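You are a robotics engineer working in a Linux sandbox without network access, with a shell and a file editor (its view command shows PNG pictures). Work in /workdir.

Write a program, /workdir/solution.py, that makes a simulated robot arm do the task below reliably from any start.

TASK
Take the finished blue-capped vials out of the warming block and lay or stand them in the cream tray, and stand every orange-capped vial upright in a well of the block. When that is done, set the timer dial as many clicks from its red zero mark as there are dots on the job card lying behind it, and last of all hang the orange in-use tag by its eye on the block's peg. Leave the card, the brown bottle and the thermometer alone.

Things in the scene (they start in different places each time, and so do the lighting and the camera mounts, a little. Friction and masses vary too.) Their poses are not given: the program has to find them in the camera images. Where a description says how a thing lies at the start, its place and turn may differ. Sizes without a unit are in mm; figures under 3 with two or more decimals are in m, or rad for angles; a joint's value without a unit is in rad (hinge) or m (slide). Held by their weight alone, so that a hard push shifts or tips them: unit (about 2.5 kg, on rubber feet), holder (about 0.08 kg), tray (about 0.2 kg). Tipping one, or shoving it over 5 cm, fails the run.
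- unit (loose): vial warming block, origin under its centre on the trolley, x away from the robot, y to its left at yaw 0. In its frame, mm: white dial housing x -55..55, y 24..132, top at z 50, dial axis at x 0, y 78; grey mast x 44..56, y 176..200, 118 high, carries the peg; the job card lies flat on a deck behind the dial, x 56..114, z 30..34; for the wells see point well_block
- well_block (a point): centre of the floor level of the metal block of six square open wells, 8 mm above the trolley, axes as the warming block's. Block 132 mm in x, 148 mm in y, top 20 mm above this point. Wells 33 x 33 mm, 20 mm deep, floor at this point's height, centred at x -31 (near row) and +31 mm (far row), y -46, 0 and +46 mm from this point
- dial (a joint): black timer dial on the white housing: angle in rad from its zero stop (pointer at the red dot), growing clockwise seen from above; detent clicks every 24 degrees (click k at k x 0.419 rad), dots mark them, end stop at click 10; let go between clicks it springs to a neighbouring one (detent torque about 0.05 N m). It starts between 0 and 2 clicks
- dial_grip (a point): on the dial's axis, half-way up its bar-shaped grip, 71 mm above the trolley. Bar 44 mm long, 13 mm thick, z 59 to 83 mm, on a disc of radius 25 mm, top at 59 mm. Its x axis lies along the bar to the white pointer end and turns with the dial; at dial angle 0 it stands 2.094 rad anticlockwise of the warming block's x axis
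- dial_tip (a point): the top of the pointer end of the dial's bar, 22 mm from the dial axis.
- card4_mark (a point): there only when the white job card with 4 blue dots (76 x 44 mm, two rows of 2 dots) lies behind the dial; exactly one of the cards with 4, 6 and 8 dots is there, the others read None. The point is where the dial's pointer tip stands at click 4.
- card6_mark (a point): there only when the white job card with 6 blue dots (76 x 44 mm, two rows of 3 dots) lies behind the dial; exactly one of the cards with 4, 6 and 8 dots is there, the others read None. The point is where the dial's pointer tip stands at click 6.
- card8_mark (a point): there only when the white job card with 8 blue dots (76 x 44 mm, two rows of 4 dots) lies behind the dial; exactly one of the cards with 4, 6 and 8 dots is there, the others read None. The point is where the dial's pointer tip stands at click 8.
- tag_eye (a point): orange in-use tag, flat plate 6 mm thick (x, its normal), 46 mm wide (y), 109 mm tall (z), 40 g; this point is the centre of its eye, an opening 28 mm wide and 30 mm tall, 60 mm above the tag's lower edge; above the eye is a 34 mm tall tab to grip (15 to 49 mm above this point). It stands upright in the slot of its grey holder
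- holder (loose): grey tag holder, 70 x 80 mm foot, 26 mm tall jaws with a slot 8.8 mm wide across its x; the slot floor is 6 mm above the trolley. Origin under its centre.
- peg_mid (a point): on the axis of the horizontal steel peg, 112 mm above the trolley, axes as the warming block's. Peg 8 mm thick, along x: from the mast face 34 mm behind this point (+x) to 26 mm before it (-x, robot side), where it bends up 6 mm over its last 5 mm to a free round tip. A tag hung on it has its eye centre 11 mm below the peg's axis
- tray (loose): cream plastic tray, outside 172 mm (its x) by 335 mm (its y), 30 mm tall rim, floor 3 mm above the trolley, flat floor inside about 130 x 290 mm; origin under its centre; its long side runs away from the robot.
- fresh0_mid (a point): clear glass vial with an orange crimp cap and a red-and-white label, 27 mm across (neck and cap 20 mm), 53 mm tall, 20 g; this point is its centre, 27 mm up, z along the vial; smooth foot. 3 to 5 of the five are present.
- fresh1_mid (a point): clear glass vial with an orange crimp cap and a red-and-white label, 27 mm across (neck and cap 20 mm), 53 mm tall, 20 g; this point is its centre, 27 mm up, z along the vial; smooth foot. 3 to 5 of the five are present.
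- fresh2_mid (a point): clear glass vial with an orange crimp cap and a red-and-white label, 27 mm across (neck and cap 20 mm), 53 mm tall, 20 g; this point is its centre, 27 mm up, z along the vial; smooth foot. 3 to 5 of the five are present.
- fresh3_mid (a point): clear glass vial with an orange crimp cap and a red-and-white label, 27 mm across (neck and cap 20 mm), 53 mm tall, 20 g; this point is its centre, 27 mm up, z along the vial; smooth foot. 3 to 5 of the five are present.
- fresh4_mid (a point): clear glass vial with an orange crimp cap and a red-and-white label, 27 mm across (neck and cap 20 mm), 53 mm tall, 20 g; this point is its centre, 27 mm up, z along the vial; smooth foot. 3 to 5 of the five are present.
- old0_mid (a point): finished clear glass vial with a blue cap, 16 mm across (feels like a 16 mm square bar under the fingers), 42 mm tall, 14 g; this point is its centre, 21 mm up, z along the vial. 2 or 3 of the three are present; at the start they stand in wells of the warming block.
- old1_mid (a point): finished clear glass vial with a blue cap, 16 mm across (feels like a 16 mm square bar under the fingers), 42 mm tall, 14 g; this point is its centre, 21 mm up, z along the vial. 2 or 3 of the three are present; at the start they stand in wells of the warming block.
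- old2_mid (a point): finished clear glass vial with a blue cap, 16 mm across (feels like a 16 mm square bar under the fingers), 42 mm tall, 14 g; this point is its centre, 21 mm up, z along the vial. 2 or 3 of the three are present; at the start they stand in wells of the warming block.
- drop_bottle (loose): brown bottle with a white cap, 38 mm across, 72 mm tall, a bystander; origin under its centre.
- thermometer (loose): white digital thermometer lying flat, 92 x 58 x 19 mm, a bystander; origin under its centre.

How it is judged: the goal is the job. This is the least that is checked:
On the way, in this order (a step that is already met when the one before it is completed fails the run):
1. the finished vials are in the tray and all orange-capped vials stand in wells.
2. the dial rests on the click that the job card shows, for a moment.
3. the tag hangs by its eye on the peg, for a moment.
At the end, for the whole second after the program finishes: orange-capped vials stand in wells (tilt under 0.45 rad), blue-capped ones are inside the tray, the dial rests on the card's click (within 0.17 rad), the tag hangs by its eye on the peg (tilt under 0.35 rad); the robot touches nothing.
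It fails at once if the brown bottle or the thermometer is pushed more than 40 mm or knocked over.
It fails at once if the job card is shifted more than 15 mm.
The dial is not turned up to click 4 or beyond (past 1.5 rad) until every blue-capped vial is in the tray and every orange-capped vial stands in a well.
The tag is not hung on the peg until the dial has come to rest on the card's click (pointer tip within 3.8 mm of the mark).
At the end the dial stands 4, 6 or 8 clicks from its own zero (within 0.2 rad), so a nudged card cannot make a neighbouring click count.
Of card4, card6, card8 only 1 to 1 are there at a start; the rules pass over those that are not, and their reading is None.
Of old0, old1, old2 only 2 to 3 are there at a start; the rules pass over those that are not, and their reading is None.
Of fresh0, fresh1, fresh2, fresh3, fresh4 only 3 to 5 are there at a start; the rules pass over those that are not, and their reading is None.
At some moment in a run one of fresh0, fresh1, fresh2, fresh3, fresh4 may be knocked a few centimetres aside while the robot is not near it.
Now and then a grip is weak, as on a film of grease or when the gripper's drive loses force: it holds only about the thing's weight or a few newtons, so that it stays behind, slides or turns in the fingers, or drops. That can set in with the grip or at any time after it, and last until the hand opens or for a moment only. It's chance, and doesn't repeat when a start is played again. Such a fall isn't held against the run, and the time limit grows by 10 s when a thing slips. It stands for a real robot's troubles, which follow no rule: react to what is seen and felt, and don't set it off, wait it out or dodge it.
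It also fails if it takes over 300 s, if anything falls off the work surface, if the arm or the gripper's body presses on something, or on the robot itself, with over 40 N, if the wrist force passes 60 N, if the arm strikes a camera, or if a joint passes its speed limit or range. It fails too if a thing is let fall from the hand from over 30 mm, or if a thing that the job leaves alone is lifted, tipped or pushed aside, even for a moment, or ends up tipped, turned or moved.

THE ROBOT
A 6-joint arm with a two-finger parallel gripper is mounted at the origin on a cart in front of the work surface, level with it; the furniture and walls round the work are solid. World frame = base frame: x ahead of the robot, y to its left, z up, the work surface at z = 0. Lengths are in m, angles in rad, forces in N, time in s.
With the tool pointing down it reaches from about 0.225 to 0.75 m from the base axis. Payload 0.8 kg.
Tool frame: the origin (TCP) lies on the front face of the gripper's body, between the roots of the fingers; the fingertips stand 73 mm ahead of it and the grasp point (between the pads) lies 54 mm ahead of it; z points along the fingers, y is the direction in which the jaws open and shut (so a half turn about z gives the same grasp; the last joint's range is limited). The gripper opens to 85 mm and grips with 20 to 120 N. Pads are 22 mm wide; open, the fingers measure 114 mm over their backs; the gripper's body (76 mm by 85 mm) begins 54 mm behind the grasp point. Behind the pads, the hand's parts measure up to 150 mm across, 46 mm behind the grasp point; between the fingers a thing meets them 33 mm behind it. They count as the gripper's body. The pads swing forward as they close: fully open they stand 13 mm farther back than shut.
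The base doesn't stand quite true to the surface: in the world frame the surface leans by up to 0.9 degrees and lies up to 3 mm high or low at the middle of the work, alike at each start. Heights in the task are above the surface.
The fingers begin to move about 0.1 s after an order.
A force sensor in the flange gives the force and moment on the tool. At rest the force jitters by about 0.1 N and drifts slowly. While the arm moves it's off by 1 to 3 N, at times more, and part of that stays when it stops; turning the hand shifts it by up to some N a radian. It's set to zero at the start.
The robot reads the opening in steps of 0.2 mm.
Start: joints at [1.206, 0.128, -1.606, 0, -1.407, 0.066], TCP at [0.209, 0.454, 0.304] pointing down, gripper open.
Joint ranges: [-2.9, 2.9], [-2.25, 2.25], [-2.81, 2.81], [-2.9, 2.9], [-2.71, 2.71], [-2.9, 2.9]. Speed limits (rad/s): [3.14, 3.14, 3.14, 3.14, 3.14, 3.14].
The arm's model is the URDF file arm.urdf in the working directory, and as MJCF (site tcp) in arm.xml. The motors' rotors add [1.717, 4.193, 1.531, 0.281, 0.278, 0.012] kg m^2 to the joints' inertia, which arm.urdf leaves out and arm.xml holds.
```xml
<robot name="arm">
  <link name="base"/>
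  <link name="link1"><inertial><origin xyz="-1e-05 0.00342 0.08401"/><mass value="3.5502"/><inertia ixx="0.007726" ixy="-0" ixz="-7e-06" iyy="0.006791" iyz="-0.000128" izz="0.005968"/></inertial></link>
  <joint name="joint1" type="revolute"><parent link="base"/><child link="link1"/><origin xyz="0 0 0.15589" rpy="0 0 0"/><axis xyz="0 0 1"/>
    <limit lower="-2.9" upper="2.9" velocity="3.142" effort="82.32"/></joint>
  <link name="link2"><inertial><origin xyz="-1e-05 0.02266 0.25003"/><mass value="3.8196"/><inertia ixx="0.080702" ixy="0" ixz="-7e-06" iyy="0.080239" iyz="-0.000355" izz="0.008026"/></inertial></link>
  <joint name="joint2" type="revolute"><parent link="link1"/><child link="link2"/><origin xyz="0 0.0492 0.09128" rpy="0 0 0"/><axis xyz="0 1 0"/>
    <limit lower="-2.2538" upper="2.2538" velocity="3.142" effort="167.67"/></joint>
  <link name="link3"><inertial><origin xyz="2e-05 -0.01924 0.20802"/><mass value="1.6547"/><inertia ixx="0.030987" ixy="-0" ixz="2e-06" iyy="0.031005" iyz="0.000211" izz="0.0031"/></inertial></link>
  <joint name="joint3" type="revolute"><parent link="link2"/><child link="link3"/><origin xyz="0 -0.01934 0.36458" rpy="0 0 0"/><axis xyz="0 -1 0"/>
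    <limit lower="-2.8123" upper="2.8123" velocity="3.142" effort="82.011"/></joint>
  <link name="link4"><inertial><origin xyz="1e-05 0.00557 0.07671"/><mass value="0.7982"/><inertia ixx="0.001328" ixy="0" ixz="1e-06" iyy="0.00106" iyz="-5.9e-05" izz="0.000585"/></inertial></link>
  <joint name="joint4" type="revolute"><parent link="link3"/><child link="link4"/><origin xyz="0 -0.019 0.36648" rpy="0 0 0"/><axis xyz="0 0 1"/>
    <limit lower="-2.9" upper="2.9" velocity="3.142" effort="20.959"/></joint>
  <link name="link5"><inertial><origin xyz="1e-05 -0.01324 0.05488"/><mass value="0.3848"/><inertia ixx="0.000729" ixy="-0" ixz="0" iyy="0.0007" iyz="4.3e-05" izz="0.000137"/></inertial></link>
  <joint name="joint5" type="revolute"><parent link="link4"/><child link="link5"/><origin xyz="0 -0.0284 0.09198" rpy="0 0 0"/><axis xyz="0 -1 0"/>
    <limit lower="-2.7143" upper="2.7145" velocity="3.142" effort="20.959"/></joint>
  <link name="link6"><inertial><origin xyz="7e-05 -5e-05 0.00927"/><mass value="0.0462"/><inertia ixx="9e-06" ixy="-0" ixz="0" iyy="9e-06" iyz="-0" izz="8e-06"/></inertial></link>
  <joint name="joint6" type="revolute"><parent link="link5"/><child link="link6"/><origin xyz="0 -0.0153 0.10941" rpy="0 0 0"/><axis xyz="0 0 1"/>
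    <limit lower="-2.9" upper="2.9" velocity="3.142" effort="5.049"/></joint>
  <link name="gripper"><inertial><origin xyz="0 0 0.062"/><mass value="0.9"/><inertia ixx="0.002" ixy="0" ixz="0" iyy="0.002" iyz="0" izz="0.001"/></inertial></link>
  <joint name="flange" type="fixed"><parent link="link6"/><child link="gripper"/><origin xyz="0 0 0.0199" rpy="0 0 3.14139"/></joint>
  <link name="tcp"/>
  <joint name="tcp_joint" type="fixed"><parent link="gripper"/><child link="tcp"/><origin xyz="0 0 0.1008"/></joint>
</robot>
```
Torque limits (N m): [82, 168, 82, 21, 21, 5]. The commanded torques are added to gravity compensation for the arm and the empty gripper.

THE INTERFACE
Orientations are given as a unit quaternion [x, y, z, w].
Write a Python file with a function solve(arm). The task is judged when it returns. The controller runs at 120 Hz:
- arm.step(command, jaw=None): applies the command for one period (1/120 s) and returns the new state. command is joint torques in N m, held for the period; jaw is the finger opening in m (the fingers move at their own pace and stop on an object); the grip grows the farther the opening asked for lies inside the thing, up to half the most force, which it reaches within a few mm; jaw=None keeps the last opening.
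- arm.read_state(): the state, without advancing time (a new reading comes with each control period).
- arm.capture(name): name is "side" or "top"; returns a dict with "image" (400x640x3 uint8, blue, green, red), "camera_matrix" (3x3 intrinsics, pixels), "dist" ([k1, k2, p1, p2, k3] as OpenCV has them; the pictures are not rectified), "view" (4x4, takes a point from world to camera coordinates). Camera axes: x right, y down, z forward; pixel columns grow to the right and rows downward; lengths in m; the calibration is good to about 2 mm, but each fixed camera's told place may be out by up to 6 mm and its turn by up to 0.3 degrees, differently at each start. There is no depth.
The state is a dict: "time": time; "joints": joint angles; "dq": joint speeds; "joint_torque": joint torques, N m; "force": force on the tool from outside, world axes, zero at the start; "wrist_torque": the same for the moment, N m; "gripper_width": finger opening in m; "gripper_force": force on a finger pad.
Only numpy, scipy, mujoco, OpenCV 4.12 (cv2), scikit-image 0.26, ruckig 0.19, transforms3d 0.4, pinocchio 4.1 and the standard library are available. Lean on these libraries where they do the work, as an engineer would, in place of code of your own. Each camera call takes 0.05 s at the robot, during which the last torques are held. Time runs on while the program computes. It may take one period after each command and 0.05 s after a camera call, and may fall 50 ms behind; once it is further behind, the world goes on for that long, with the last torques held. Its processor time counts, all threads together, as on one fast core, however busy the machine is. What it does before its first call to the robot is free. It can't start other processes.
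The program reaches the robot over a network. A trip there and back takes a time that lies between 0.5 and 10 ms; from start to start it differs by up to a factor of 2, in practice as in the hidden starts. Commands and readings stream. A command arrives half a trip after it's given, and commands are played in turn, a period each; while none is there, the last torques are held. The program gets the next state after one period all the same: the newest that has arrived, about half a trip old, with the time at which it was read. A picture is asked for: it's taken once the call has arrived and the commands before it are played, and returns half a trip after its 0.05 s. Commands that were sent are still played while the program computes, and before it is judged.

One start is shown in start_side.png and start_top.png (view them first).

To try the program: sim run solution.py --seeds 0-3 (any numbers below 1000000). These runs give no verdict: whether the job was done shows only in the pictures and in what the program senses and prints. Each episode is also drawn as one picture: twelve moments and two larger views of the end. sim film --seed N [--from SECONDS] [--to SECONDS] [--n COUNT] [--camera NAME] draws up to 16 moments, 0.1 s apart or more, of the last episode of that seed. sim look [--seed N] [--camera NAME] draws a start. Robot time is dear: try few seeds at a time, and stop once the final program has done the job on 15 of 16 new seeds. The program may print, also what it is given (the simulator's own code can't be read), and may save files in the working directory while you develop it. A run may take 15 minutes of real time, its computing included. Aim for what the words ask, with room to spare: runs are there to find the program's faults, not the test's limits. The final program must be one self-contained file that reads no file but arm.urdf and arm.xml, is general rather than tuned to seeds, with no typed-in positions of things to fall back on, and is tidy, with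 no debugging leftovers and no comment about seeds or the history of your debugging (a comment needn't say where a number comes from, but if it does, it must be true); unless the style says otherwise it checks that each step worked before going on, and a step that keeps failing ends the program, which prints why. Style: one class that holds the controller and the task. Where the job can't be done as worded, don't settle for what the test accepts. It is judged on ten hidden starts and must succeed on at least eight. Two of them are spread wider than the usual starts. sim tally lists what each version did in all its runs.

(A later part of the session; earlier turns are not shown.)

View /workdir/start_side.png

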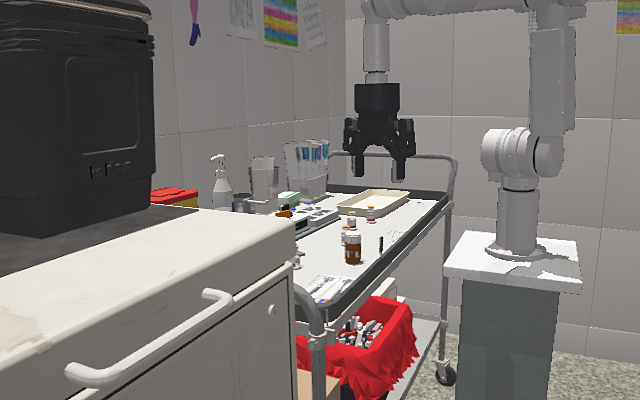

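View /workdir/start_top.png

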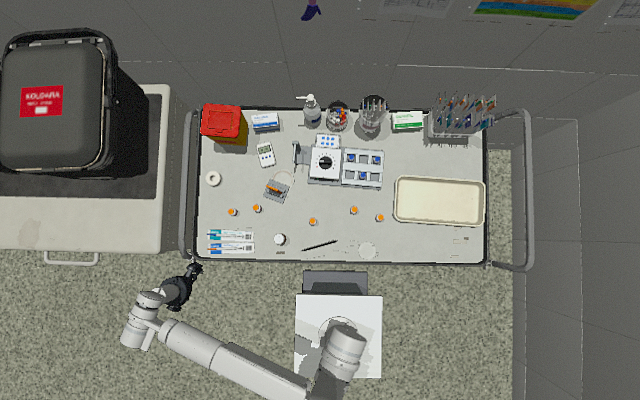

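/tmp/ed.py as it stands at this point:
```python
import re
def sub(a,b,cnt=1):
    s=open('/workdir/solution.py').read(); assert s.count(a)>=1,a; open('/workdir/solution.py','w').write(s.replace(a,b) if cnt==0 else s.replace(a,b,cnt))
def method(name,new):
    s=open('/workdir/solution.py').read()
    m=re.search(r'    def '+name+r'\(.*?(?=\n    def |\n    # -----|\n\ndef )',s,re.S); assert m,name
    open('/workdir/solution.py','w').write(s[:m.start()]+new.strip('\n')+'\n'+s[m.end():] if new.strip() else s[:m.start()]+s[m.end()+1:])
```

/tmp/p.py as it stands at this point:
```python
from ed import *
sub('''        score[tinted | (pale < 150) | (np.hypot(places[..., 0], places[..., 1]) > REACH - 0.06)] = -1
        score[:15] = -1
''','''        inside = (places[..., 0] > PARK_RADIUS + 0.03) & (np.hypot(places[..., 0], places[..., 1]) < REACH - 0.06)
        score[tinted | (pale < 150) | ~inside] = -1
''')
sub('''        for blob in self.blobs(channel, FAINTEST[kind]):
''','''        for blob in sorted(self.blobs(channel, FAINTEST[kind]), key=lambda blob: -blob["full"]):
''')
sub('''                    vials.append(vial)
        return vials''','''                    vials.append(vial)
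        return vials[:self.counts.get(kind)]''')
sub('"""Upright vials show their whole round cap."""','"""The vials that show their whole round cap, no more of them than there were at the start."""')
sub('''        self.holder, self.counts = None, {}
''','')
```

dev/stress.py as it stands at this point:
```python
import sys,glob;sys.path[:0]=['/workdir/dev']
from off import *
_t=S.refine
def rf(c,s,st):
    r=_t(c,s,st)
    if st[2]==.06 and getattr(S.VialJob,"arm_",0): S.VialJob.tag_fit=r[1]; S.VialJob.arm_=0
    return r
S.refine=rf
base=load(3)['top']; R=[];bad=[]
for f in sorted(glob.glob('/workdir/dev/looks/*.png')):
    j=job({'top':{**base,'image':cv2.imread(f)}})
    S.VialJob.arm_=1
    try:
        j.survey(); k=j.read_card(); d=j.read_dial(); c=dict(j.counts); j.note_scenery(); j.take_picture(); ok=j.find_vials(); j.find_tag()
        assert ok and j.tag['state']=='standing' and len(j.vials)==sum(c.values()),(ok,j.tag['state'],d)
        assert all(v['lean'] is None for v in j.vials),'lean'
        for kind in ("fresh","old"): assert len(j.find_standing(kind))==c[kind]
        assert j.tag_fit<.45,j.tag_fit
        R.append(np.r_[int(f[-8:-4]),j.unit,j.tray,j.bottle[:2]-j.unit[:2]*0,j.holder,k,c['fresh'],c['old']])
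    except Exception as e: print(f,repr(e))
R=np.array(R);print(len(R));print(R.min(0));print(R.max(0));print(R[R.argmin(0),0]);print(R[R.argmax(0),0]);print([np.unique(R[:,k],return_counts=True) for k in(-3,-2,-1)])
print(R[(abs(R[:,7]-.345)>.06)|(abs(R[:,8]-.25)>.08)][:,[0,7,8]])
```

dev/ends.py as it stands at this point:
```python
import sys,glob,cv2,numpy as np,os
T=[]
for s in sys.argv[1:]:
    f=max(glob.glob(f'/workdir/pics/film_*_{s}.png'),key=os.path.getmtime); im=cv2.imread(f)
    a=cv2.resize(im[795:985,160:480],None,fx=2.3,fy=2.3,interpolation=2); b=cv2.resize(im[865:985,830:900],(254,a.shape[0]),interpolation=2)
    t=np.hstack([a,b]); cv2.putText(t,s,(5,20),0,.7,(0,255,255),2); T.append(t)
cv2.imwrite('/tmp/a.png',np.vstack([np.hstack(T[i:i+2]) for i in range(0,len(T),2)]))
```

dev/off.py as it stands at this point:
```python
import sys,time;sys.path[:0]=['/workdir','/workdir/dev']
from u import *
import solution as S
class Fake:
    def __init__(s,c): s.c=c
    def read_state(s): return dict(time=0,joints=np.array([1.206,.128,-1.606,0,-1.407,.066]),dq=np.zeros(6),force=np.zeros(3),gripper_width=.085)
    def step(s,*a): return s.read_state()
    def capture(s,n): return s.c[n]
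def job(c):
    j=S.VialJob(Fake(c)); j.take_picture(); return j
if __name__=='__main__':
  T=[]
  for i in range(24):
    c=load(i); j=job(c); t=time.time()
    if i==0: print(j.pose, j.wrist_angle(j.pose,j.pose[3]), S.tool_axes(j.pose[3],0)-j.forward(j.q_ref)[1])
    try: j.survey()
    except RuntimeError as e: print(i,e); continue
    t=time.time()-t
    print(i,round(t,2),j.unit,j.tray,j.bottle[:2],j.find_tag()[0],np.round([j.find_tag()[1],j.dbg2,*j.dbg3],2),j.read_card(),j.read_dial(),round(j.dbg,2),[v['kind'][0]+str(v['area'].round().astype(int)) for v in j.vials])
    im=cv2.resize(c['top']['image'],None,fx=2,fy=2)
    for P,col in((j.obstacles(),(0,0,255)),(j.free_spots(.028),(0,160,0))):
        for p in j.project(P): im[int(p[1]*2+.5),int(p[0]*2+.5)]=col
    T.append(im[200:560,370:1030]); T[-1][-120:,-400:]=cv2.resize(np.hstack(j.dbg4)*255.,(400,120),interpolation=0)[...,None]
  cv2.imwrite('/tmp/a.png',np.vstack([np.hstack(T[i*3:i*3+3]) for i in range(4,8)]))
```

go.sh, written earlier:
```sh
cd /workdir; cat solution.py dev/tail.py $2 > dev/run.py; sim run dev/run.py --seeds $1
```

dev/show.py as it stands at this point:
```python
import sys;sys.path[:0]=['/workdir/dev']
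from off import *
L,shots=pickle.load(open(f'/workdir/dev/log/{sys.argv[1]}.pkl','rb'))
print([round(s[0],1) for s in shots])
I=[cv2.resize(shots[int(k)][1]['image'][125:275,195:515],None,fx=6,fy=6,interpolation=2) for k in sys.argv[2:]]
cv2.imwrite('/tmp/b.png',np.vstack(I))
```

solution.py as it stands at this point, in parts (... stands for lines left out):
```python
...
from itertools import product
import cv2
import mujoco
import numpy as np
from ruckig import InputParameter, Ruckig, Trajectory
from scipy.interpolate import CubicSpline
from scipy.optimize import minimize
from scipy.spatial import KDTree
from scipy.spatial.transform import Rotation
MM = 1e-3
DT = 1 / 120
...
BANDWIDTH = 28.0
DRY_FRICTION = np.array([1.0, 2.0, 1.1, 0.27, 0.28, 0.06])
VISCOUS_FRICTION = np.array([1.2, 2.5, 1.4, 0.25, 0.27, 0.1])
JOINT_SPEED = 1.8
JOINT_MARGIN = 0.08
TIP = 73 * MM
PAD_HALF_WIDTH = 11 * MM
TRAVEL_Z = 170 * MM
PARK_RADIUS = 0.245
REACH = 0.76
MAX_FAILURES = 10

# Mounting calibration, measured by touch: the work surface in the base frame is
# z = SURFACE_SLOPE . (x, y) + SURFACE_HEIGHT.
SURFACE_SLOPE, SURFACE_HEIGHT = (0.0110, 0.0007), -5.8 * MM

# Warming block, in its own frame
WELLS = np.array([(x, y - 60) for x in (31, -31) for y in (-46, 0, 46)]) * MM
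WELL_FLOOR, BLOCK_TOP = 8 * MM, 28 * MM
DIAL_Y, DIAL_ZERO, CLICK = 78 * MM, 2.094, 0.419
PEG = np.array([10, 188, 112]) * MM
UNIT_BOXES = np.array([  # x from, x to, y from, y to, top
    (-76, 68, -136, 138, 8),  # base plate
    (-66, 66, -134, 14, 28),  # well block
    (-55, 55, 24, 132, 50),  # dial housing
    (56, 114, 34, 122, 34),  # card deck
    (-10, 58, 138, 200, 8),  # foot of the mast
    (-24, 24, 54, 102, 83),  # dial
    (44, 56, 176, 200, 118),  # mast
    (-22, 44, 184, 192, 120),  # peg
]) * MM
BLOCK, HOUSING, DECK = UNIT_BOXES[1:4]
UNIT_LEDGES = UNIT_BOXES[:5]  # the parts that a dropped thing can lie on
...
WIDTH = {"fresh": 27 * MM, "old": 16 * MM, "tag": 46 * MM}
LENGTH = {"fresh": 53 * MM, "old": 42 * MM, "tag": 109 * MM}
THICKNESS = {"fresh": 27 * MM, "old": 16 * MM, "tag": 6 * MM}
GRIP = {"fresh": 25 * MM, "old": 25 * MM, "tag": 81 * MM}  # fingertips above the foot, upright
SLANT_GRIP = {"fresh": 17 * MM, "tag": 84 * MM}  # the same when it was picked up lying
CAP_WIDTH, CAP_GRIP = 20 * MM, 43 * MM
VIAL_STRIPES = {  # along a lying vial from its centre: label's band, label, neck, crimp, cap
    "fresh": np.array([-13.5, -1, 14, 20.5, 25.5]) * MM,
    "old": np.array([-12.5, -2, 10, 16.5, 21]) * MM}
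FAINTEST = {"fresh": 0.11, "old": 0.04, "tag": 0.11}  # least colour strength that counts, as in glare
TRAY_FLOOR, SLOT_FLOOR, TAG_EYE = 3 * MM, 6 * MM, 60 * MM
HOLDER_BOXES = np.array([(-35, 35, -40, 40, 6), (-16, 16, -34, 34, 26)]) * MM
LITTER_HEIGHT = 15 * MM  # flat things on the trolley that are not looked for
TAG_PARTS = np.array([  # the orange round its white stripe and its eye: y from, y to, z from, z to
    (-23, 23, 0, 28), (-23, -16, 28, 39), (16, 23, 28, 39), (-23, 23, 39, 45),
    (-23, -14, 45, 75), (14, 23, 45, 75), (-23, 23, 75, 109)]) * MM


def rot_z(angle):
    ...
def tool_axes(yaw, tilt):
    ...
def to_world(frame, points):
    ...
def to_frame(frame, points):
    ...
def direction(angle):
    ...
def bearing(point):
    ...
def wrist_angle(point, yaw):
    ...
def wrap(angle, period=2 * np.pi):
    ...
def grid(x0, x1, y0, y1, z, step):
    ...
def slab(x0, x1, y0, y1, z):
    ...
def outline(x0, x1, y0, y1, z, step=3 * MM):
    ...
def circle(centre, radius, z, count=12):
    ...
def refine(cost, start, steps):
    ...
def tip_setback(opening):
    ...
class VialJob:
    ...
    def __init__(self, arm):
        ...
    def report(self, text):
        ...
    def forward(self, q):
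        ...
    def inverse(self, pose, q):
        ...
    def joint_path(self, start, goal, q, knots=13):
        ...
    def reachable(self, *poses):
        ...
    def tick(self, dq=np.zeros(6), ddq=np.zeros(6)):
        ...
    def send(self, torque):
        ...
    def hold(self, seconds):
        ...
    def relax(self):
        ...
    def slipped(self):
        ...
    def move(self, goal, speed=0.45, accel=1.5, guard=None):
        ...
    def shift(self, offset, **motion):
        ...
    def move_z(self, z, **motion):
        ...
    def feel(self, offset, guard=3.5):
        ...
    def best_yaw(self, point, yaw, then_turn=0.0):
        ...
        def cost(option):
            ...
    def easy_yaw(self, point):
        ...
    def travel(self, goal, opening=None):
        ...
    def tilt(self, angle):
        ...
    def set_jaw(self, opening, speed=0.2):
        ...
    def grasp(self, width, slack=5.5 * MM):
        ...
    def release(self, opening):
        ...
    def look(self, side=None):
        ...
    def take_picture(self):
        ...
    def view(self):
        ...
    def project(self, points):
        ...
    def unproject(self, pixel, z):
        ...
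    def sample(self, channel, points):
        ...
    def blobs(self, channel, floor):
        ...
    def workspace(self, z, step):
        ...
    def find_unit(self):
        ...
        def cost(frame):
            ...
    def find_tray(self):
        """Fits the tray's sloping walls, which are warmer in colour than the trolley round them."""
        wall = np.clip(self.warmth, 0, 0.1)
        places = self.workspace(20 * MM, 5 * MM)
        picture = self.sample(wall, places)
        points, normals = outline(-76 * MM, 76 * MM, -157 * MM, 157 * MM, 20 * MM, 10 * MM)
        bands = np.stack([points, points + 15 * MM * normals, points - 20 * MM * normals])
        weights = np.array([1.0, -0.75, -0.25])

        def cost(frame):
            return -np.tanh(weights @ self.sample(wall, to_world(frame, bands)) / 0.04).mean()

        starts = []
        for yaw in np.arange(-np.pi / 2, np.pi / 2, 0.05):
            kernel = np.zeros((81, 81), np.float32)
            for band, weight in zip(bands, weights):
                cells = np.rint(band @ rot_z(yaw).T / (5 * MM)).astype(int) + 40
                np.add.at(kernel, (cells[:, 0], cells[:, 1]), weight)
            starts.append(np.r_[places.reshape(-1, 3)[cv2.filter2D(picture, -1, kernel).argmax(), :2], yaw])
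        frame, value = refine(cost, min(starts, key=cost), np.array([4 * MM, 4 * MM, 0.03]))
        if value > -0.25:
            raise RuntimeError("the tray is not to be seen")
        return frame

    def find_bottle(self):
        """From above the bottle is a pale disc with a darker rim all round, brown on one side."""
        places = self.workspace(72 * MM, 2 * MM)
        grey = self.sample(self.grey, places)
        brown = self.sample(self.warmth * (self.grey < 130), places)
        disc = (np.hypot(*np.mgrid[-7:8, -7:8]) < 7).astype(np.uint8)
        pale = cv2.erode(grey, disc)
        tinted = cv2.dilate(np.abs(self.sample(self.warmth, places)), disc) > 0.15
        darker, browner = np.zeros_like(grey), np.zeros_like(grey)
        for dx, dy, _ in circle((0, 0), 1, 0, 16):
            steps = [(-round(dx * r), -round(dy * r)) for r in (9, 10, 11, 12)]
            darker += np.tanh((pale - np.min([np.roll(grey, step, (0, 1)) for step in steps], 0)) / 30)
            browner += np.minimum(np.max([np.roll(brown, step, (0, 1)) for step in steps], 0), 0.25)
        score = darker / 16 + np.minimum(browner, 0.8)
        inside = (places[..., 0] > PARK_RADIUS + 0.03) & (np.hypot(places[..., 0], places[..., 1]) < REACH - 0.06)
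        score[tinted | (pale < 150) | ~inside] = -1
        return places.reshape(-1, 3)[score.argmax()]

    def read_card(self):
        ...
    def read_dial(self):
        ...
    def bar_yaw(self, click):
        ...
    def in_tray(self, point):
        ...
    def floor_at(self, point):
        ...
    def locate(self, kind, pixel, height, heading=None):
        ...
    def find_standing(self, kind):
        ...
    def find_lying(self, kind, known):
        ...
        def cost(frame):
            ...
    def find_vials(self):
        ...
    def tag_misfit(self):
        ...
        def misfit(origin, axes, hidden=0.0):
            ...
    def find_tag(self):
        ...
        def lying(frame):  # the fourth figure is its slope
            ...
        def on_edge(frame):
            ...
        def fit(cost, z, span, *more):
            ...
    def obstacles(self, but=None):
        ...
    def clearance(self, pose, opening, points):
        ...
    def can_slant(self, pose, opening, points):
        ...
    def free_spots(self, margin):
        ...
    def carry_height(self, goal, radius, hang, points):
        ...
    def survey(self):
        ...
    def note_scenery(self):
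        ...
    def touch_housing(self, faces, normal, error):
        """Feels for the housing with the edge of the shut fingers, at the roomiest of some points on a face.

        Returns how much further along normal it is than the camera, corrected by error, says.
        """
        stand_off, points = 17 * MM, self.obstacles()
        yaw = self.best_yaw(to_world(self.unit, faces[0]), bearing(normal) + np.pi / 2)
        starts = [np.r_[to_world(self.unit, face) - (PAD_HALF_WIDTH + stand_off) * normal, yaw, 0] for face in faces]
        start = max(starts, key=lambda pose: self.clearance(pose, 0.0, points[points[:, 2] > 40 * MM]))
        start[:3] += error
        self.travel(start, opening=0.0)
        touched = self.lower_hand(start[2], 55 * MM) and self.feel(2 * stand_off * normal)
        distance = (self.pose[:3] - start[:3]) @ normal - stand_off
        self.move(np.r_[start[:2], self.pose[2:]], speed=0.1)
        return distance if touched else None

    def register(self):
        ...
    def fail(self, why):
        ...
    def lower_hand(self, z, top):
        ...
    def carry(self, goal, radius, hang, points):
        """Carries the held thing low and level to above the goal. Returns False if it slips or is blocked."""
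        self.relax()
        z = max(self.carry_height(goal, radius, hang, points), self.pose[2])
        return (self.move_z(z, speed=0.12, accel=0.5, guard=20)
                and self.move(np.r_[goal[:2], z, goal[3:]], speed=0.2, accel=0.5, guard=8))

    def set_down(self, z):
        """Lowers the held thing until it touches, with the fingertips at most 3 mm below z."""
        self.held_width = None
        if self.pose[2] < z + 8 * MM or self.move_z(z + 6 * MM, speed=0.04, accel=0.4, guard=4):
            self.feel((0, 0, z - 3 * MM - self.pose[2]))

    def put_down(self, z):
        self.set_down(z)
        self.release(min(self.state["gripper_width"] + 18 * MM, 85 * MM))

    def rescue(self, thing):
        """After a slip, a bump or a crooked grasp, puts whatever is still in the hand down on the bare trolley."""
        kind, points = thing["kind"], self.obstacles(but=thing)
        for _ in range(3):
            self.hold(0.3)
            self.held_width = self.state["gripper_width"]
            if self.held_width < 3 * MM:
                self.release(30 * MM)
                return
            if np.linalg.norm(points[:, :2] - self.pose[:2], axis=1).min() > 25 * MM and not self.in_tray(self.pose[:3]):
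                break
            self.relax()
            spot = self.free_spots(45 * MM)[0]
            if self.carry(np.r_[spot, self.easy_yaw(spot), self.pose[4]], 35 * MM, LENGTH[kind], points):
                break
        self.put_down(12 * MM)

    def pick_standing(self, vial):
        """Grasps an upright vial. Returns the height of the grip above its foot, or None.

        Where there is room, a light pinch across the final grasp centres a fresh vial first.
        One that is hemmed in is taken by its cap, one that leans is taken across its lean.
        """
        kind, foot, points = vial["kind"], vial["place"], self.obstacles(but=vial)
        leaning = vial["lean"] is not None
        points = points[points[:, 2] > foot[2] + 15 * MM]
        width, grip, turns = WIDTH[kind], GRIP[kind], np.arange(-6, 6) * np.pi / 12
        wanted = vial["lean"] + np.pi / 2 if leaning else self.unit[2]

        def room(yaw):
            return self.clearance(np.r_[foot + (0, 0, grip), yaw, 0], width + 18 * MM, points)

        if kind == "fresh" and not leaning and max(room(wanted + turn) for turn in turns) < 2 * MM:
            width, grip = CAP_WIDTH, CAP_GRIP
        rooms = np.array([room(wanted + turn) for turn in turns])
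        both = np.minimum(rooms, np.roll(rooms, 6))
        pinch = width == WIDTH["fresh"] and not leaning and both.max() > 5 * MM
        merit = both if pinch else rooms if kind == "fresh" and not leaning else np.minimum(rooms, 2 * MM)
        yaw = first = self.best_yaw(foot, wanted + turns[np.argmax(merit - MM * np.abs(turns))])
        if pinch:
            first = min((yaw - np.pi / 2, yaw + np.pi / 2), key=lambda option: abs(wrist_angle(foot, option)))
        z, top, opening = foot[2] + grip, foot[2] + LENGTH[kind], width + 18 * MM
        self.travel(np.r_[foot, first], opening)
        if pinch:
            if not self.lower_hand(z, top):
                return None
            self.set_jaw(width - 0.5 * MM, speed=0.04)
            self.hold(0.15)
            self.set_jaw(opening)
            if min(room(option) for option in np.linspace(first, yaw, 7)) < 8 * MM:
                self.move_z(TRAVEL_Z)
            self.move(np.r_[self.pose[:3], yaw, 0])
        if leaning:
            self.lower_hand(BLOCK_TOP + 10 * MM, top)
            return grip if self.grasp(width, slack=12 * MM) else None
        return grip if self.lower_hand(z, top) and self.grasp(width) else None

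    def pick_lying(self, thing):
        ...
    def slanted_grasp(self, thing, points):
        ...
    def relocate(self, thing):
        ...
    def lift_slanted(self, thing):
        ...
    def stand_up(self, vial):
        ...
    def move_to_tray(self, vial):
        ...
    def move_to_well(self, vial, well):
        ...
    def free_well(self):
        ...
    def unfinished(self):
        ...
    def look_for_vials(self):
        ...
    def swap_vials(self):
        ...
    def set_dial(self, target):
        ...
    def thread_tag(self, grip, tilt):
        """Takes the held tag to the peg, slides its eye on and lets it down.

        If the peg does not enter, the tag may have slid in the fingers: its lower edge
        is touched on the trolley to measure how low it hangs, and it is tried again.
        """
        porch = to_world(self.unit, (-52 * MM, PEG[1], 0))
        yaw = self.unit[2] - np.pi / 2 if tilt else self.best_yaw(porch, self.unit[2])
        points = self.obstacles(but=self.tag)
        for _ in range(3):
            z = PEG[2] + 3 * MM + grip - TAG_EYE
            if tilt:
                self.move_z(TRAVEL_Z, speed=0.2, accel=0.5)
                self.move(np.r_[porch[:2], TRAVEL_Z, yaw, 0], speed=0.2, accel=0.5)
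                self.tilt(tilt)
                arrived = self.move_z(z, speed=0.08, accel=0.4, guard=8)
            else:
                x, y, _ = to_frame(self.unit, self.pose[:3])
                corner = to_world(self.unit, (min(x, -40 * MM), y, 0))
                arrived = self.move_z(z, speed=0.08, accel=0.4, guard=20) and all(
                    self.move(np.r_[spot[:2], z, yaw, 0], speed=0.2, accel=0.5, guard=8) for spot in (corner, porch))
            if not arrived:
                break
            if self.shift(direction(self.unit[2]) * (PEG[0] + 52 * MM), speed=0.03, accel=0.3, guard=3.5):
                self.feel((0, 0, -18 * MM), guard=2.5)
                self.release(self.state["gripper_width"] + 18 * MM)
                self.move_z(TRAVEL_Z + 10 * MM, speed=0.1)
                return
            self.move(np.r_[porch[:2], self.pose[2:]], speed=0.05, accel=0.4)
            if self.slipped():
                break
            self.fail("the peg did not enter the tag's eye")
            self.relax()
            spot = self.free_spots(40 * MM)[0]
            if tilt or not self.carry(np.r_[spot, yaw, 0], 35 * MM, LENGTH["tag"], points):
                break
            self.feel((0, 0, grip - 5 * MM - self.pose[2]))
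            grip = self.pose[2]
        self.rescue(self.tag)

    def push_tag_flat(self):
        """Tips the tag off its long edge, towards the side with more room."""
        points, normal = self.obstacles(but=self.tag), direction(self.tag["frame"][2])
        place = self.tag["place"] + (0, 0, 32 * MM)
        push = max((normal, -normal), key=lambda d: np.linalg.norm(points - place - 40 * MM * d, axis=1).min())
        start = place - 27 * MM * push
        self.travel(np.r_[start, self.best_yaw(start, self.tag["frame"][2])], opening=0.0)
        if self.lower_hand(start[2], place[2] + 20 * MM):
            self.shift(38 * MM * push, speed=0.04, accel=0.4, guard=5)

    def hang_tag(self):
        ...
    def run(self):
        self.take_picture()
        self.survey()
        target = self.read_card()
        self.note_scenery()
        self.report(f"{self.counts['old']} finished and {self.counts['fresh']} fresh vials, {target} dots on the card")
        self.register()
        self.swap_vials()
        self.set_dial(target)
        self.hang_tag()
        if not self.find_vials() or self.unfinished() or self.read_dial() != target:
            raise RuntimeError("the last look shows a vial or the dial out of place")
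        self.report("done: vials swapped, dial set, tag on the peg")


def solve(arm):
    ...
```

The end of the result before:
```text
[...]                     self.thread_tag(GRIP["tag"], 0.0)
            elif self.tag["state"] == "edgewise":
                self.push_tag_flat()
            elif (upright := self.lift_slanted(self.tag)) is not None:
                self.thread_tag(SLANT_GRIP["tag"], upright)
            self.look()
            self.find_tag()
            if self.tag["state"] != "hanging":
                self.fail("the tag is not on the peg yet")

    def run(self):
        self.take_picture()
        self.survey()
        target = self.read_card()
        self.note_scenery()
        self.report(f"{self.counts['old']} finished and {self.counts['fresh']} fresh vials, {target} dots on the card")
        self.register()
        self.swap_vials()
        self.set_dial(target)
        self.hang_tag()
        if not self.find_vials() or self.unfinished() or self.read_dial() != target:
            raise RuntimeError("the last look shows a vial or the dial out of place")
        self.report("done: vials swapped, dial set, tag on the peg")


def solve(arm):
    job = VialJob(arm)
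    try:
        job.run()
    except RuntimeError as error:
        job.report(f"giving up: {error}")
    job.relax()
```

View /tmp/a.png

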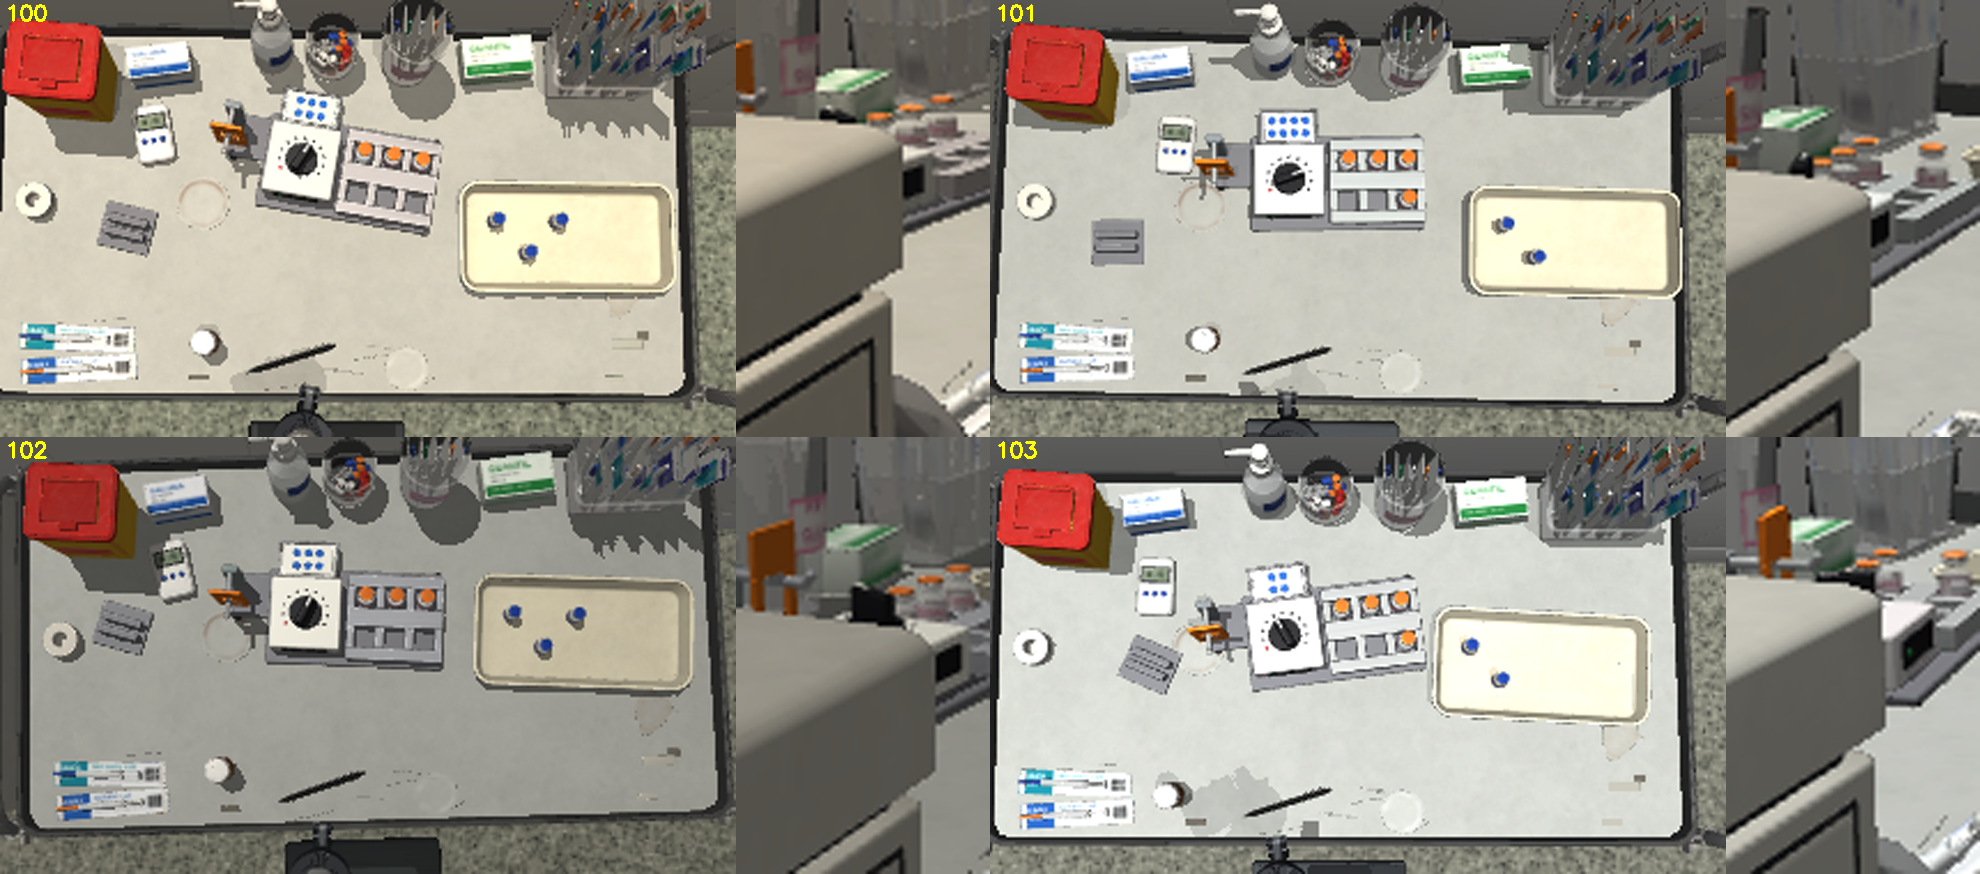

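```bash
cd /workdir; cat > /tmp/p.py <<'E'
from ed import *
method('set_down','''
    def set_down(self, z):
        """Lowers the held thing until it touches, with the fingertips at most 3 mm below z.

        A touch above z has to be felt twice, so that sensor noise can't pass for one.
        """
        self.held_width = None
        if self.pose[2] > z + 8 * MM:
            self.move_z(z + 6 * MM, speed=0.04, accel=0.4, guard=4)
        self.feel((0, 0, z - 3 * MM - self.pose[2]))
''')
sub("A touch above z has","A touch well above z has")
sub("REACH = 0.76\n","REACH = 0.775\n")
sub("< REACH - 0.06)","< 0.9 * REACH)")
sub('''            if np.linalg.norm(points[:, :2] - self.pose[:2], axis=1).min() > 25 * MM and not self.in_tray(self.pose[:3]):
''','''            nearest = np.linalg.norm(points[:, :2] - self.pose[:2], axis=1).min()
            if nearest > 25 * MM and not self.in_tray(self.pose[:3]):
''')
sub('''{self.counts['old']} finished and {self.counts['fresh']} fresh vials, {target} dots on the card''','''{self.counts['old']} old and {self.counts['fresh']} fresh vials, {target} dots on the card''')
sub('''        pinch = width == WIDTH["fresh"] and not leaning and both.max() > 5 * MM
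        merit = both if pinch else rooms if kind == "fresh" and not leaning else np.minimum(rooms, 2 * MM)
''','''        pinch = width == WIDTH["fresh"] and not leaning and both.max() > 5 * MM
        enough = 15 * MM if kind == "fresh" and not leaning else 2 * MM
        merit = np.minimum(both if pinch else rooms, enough)
''')
sub("stand_off, points = 17 * MM","stand_off, points = 18 * MM")
E
PYTHONPATH=/tmp python /tmp/p.py; python dev/stress.py | head -3; sim run solution.py --seeds 200-203 | grep -v "to go: standing\|drawn"; python dev/ends.py 200 201 202 203
```

View /tmp/a.png

```text
150
[1000.        0.5186   -0.056    -0.2176    0.4373   -0.3942   -0.0969    0.285     0.176     0.4409    0.221    -0.6974    4.        3.        2.    ]
[1149.        0.6349    0.118     0.1894    0.6769    0.4188    1.5434    0.375     0.304     0.6143    0.4485    0.7026    8.        5.        3.    ]
seed 200: ran (113.81 s, 0.42 s of it while the program computed)
  peaks (forces smoothed over 0.04 s; joint_speed as a share of its limit): {'wrist_N': 11.66, 'joint_speed': 0.58}
  printed:
       0.1 s  3 old and 3 fresh vials, 6 dots on the card
      10.2 s  the camera was off by [3.6 5.7] mm
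      64.3 s  that vial is not in its place yet
      92.4 s  turning the dial from click 2 to 6
      99.8 s  fetching the standing tag at [564. 377.   6.] mm
     112.3 s  done: vials swapped, dial set, tag on the peg
seed 201: ran (111.3 s, 0.37 s of it while the program computed)
  peaks (forces smoothed over 0.04 s; joint_speed as a share of its limit): {'wrist_N': 9.91, 'joint_speed': 0.58}
  printed:
       0.1 s  2 old and 4 fresh vials, 8 dots on the card
       9.5 s  the camera was off by [ 0.3 -2.5] mm
      89.7 s  turning the dial from click 1 to 8
      97.6 s  fetching the standing tag at [546. 249.   6.] mm
     109.8 s  done: vials swapped, dial set, tag on the peg
seed 202: ran (106.12 s, 0.47 s of it while the program computed)
  peaks (forces smoothed over 0.04 s; joint_speed as a share of its limit): {'wrist_N': 11.32, 'joint_speed': 0.58}
  printed:
       0.1 s  2 old and 4 fresh vials, 6 dots on the card
       9.5 s  the camera was off by [-3.8  2. ] mm
      85.2 s  turning the dial from click 2 to 6
      92.4 s  fetching the standing tag at [557. 377.   6.] mm
     104.6 s  done: vials swapped, dial set, tag on the peg
seed 203: ran (117.1 s, 0.36 s of it while the program computed)
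  peaks (forces smoothed over 0.04 s; joint_speed as a share of its limit): {'wrist_N': 8.84, 'joint_speed': 0.58}
  printed:
       0.1 s  3 old and 4 fresh vials, 6 dots on the card
       9.4 s  the camera was off by [ 3.  -8.5] mm
      95.8 s  turning the dial from click 2 to 6
     103.2 s  fetching the standing tag at [552. 346.   6.] mm
     115.5 s  done: vials swapped, dial set, tag on the peg
4 run
```

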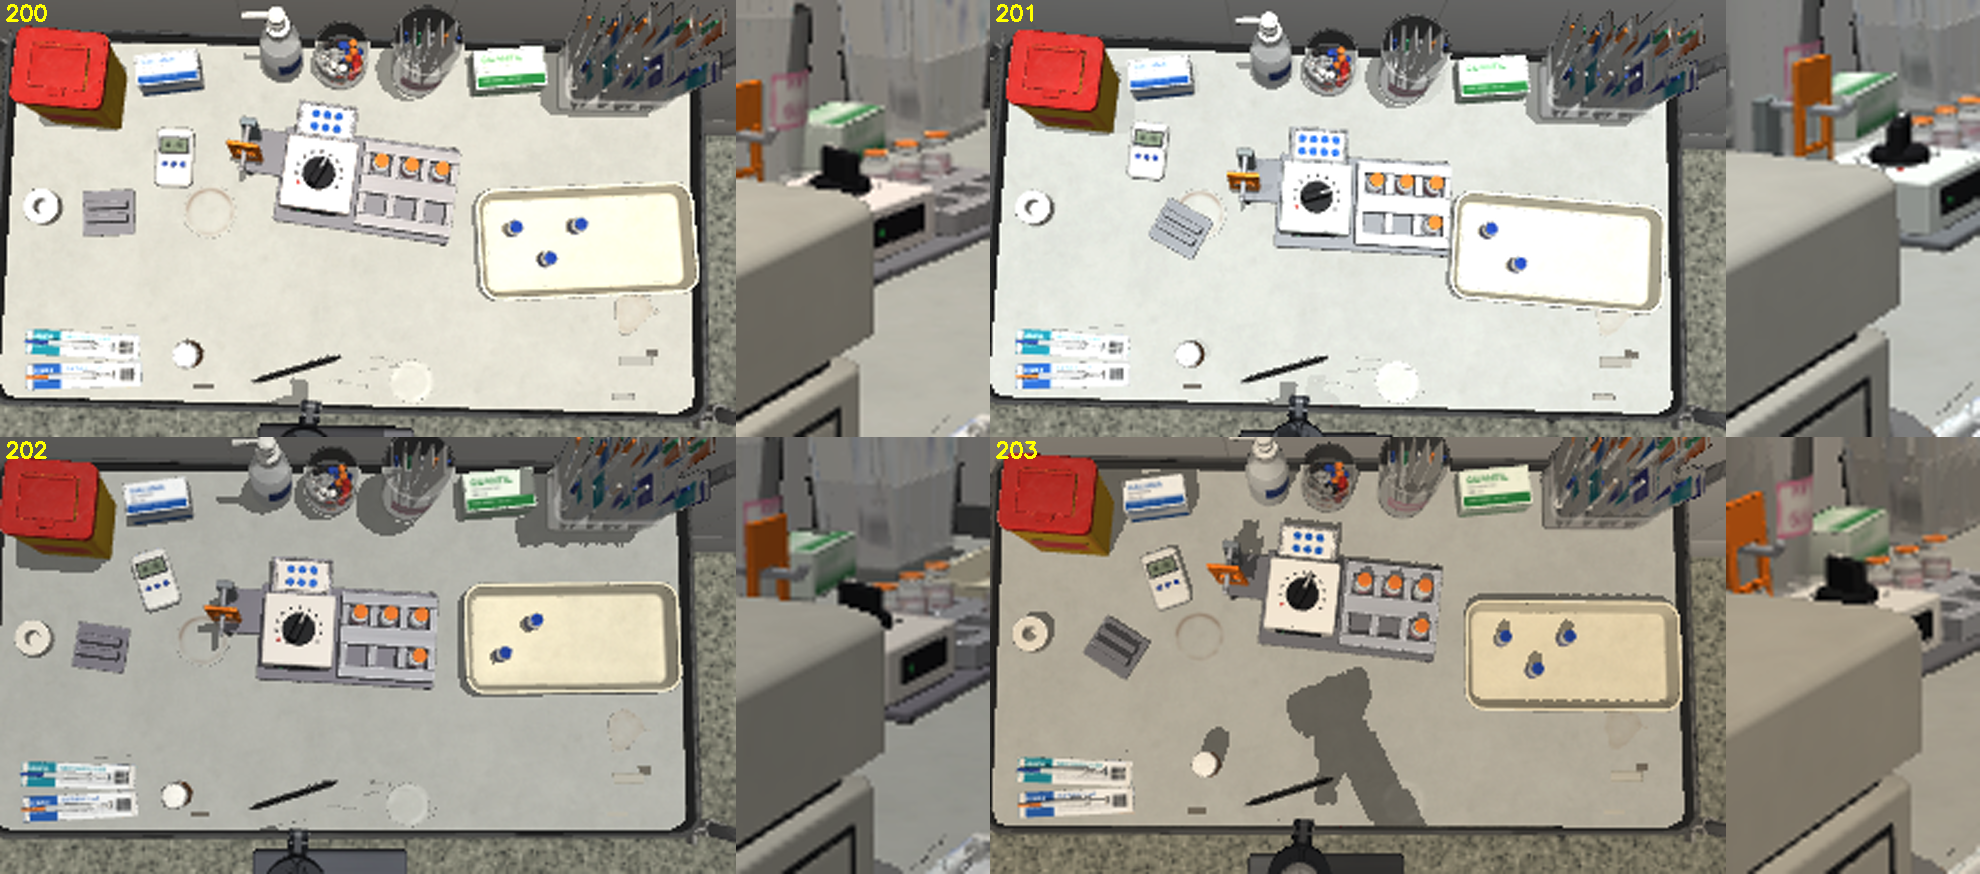

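```bash
cd /workdir; sim film --seed 203 --from 115.5 --to 117 --n 6 --camera side; python - <<'E'
import sys,glob,os;sys.path[:0]=['/workdir/dev']
from off import *
T=[]
for s in (100,101,102,103,200,201,202,203):
    im=cv2.imread(max(glob.glob(f'/workdir/pics/film_*_{s}.png'),key=os.path.getmtime))
    T.append(cv2.resize(im[860:930,810:865],None,fx=4.5,fy=4.5,interpolation=2))
f=cv2.imread(max(glob.glob('/workdir/pics/part_*203*'),key=os.path.getmtime));print(f.shape)
A=np.hstack(T);cv2.imwrite('/tmp/a.png',np.vstack([A,cv2.resize(f,(A.shape[1],f.shape[0]*A.shape[1]//f.shape[1]))]))
base=load(3)['top'];V=[]
r0=S.refine
def rf(*a):
    r=r0(*a);V.append(r[1]);return r
S.refine=rf
for f in sorted(glob.glob('/workdir/dev/looks/*.png')):
    t=job({'top':{**base,'image':cv2.imread(f)}}).find_tray()
    if t[1]>0 or V[-1]>-.62: print(f,t,V[-1])
E
```

View /tmp/a.png

```text
picture: /workdir/pics/part_1_203.png
(600, 1200, 3)
/workdir/dev/looks/1046.png [ 0.5384 -0.3638  0.0848] -0.6078482838143177
/workdir/dev/looks/1073.png [0.6769 0.4188 1.5434] -0.400323490628598
/workdir/dev/looks/1081.png [ 0.5157 -0.3635 -0.0157] -0.6162232695913828
```

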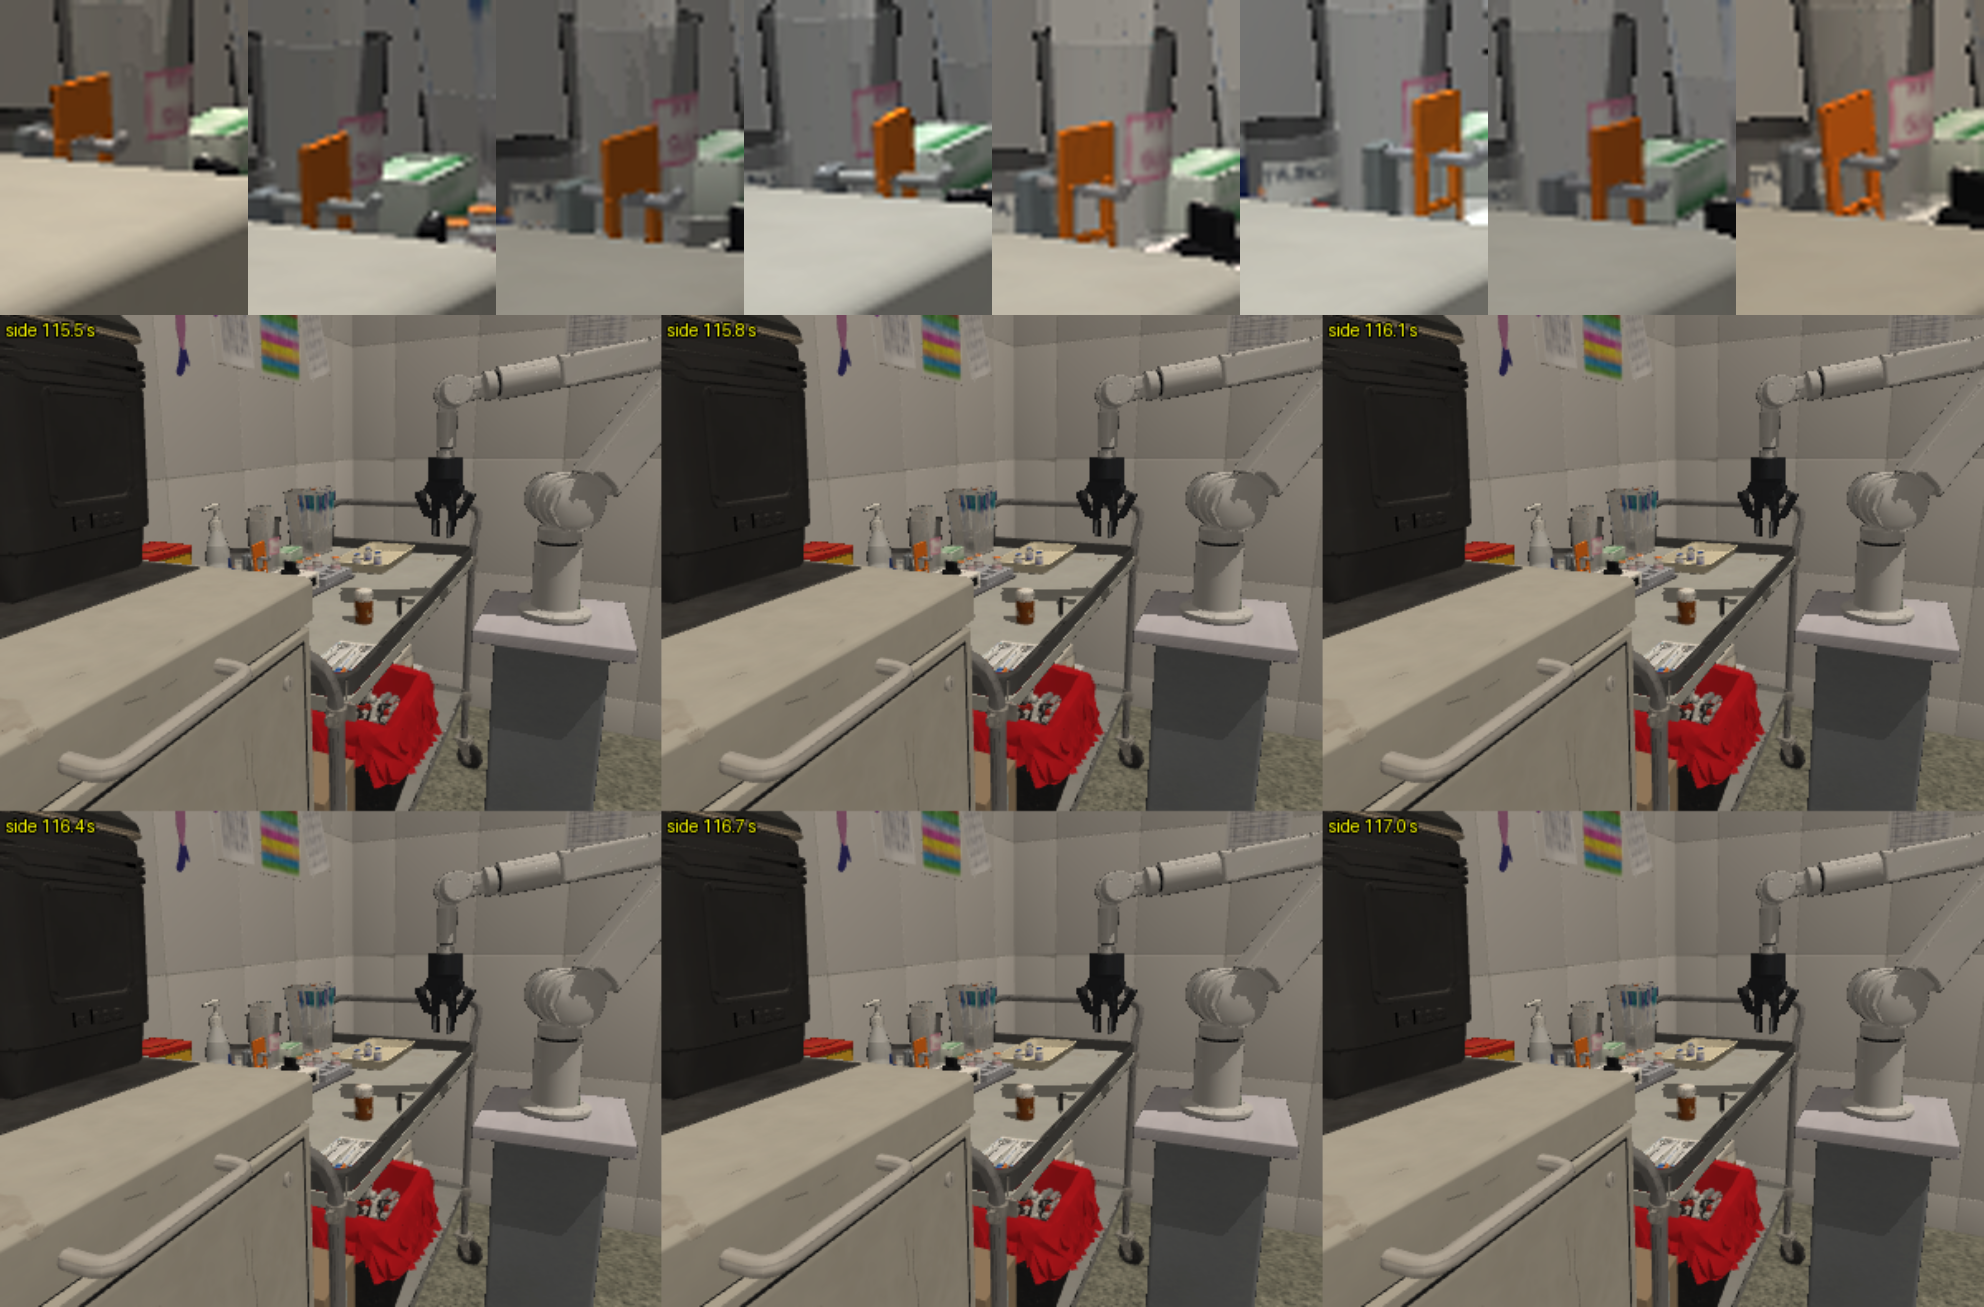

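```bash
cd /workdir; cat > /tmp/p.py <<'E'
from ed import *
sub("wall = np.clip(self.warmth, 0, 0.1)","wall = np.clip(self.warmth, 0, 0.1) * (self.warmth < 0.2)")
sub('''            starts.append(np.r_[places.reshape(-1, 3)[cv2.filter2D(picture, -1, kernel).argmax(), :2], yaw])
''','''            match = cv2.filter2D(picture, -1, kernel, borderType=cv2.BORDER_CONSTANT)
            peaks = match * (match == cv2.dilate(match, np.ones((15, 15))))
            starts += [np.r_[place[:2], yaw] for place in places.reshape(-1, 3)[np.argsort(-peaks, axis=None)[:4]]]
''')
sub("value > -0.25:","value > -0.42:")
sub('''                self.feel((0, 0, -18 * MM), guard=2.5)
                self.release(self.state["gripper_width"] + 18 * MM)
                self.move_z(TRAVEL_Z + 10 * MM, speed=0.1)
                return
''','''                return self.let_tag_down()
''')
sub('''    def push_tag_flat''','''    def let_tag_down(self):
        """Centres the eye on the peg by touch, so that the tag hangs straight, and lets it go."""
        across = direction(self.unit[2] + np.pi / 2)
        self.feel(across * (EYE_PLAY + 7 * MM), guard=3)
        self.shift(-across * EYE_PLAY, speed=0.05, accel=0.4)
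        self.feel((0, 0, -18 * MM), guard=2.5)
        self.release(self.state["gripper_width"] + 18 * MM)
        self.move_z(TRAVEL_Z + 10 * MM, speed=0.1)

    def push_tag_flat''')
sub("HOLDER_BOXES =","EYE_PLAY = 10 * MM  # from the peg to either side of the tag's eye\nHOLDER_BOXES =")
E
PYTHONPATH=/tmp python /tmp/p.py; python dev/stress.py | head -3; cat > dev/t5.py <<'E'
class Test(Logged):
    def swap_vials(s): s.look_for_vials()
    def set_dial(s,t): pass
    def feel(s,o,guard=3.5):
        p=s.pose.copy(); r=super().feel(o,guard); s.report(f'feel {r} {((s.pose-p)[:3]*1e3).round(1)}'); return r
E
bash dev/go.sh 203 dev/t5.py | grep "feel\|ran"; cat > dev/tags.py <<'E'
import sys,glob,os,cv2,numpy as np
T=[cv2.resize(cv2.imread(max(glob.glob(f'/workdir/pics/film_*_{s}.png'),key=os.path.getmtime))[860:930,810:865],None,fx=4.5,fy=4.5,interpolation=2) for s in sys.argv[1:]]
cv2.imwrite('/tmp/b.png',np.hstack(T))
E
python dev/tags.py 203
```

View /tmp/b.png

```text
150
[1000.        0.5186   -0.056    -0.2176    0.4373   -0.3942   -0.0969    0.285     0.176     0.4409    0.221    -0.6974    4.        3.        2.    ]
[1149.        0.6349    0.118     0.1894    0.6086   -0.2507    0.0874    0.375     0.304     0.6143    0.4485    0.7026    8.        5.        3.    ]
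seed 203: ran (27.23 s, 0.67 s of it while the program computed)
       4.9 s  feel True [21.7 -2.1 -0.1]
       9.4 s  feel True [ 1.   9.8 -0. ]
      21.7 s  feel True [ 0.7  8.3 -0. ]
      23.1 s  feel True [  0.    0.  -13.9]
```

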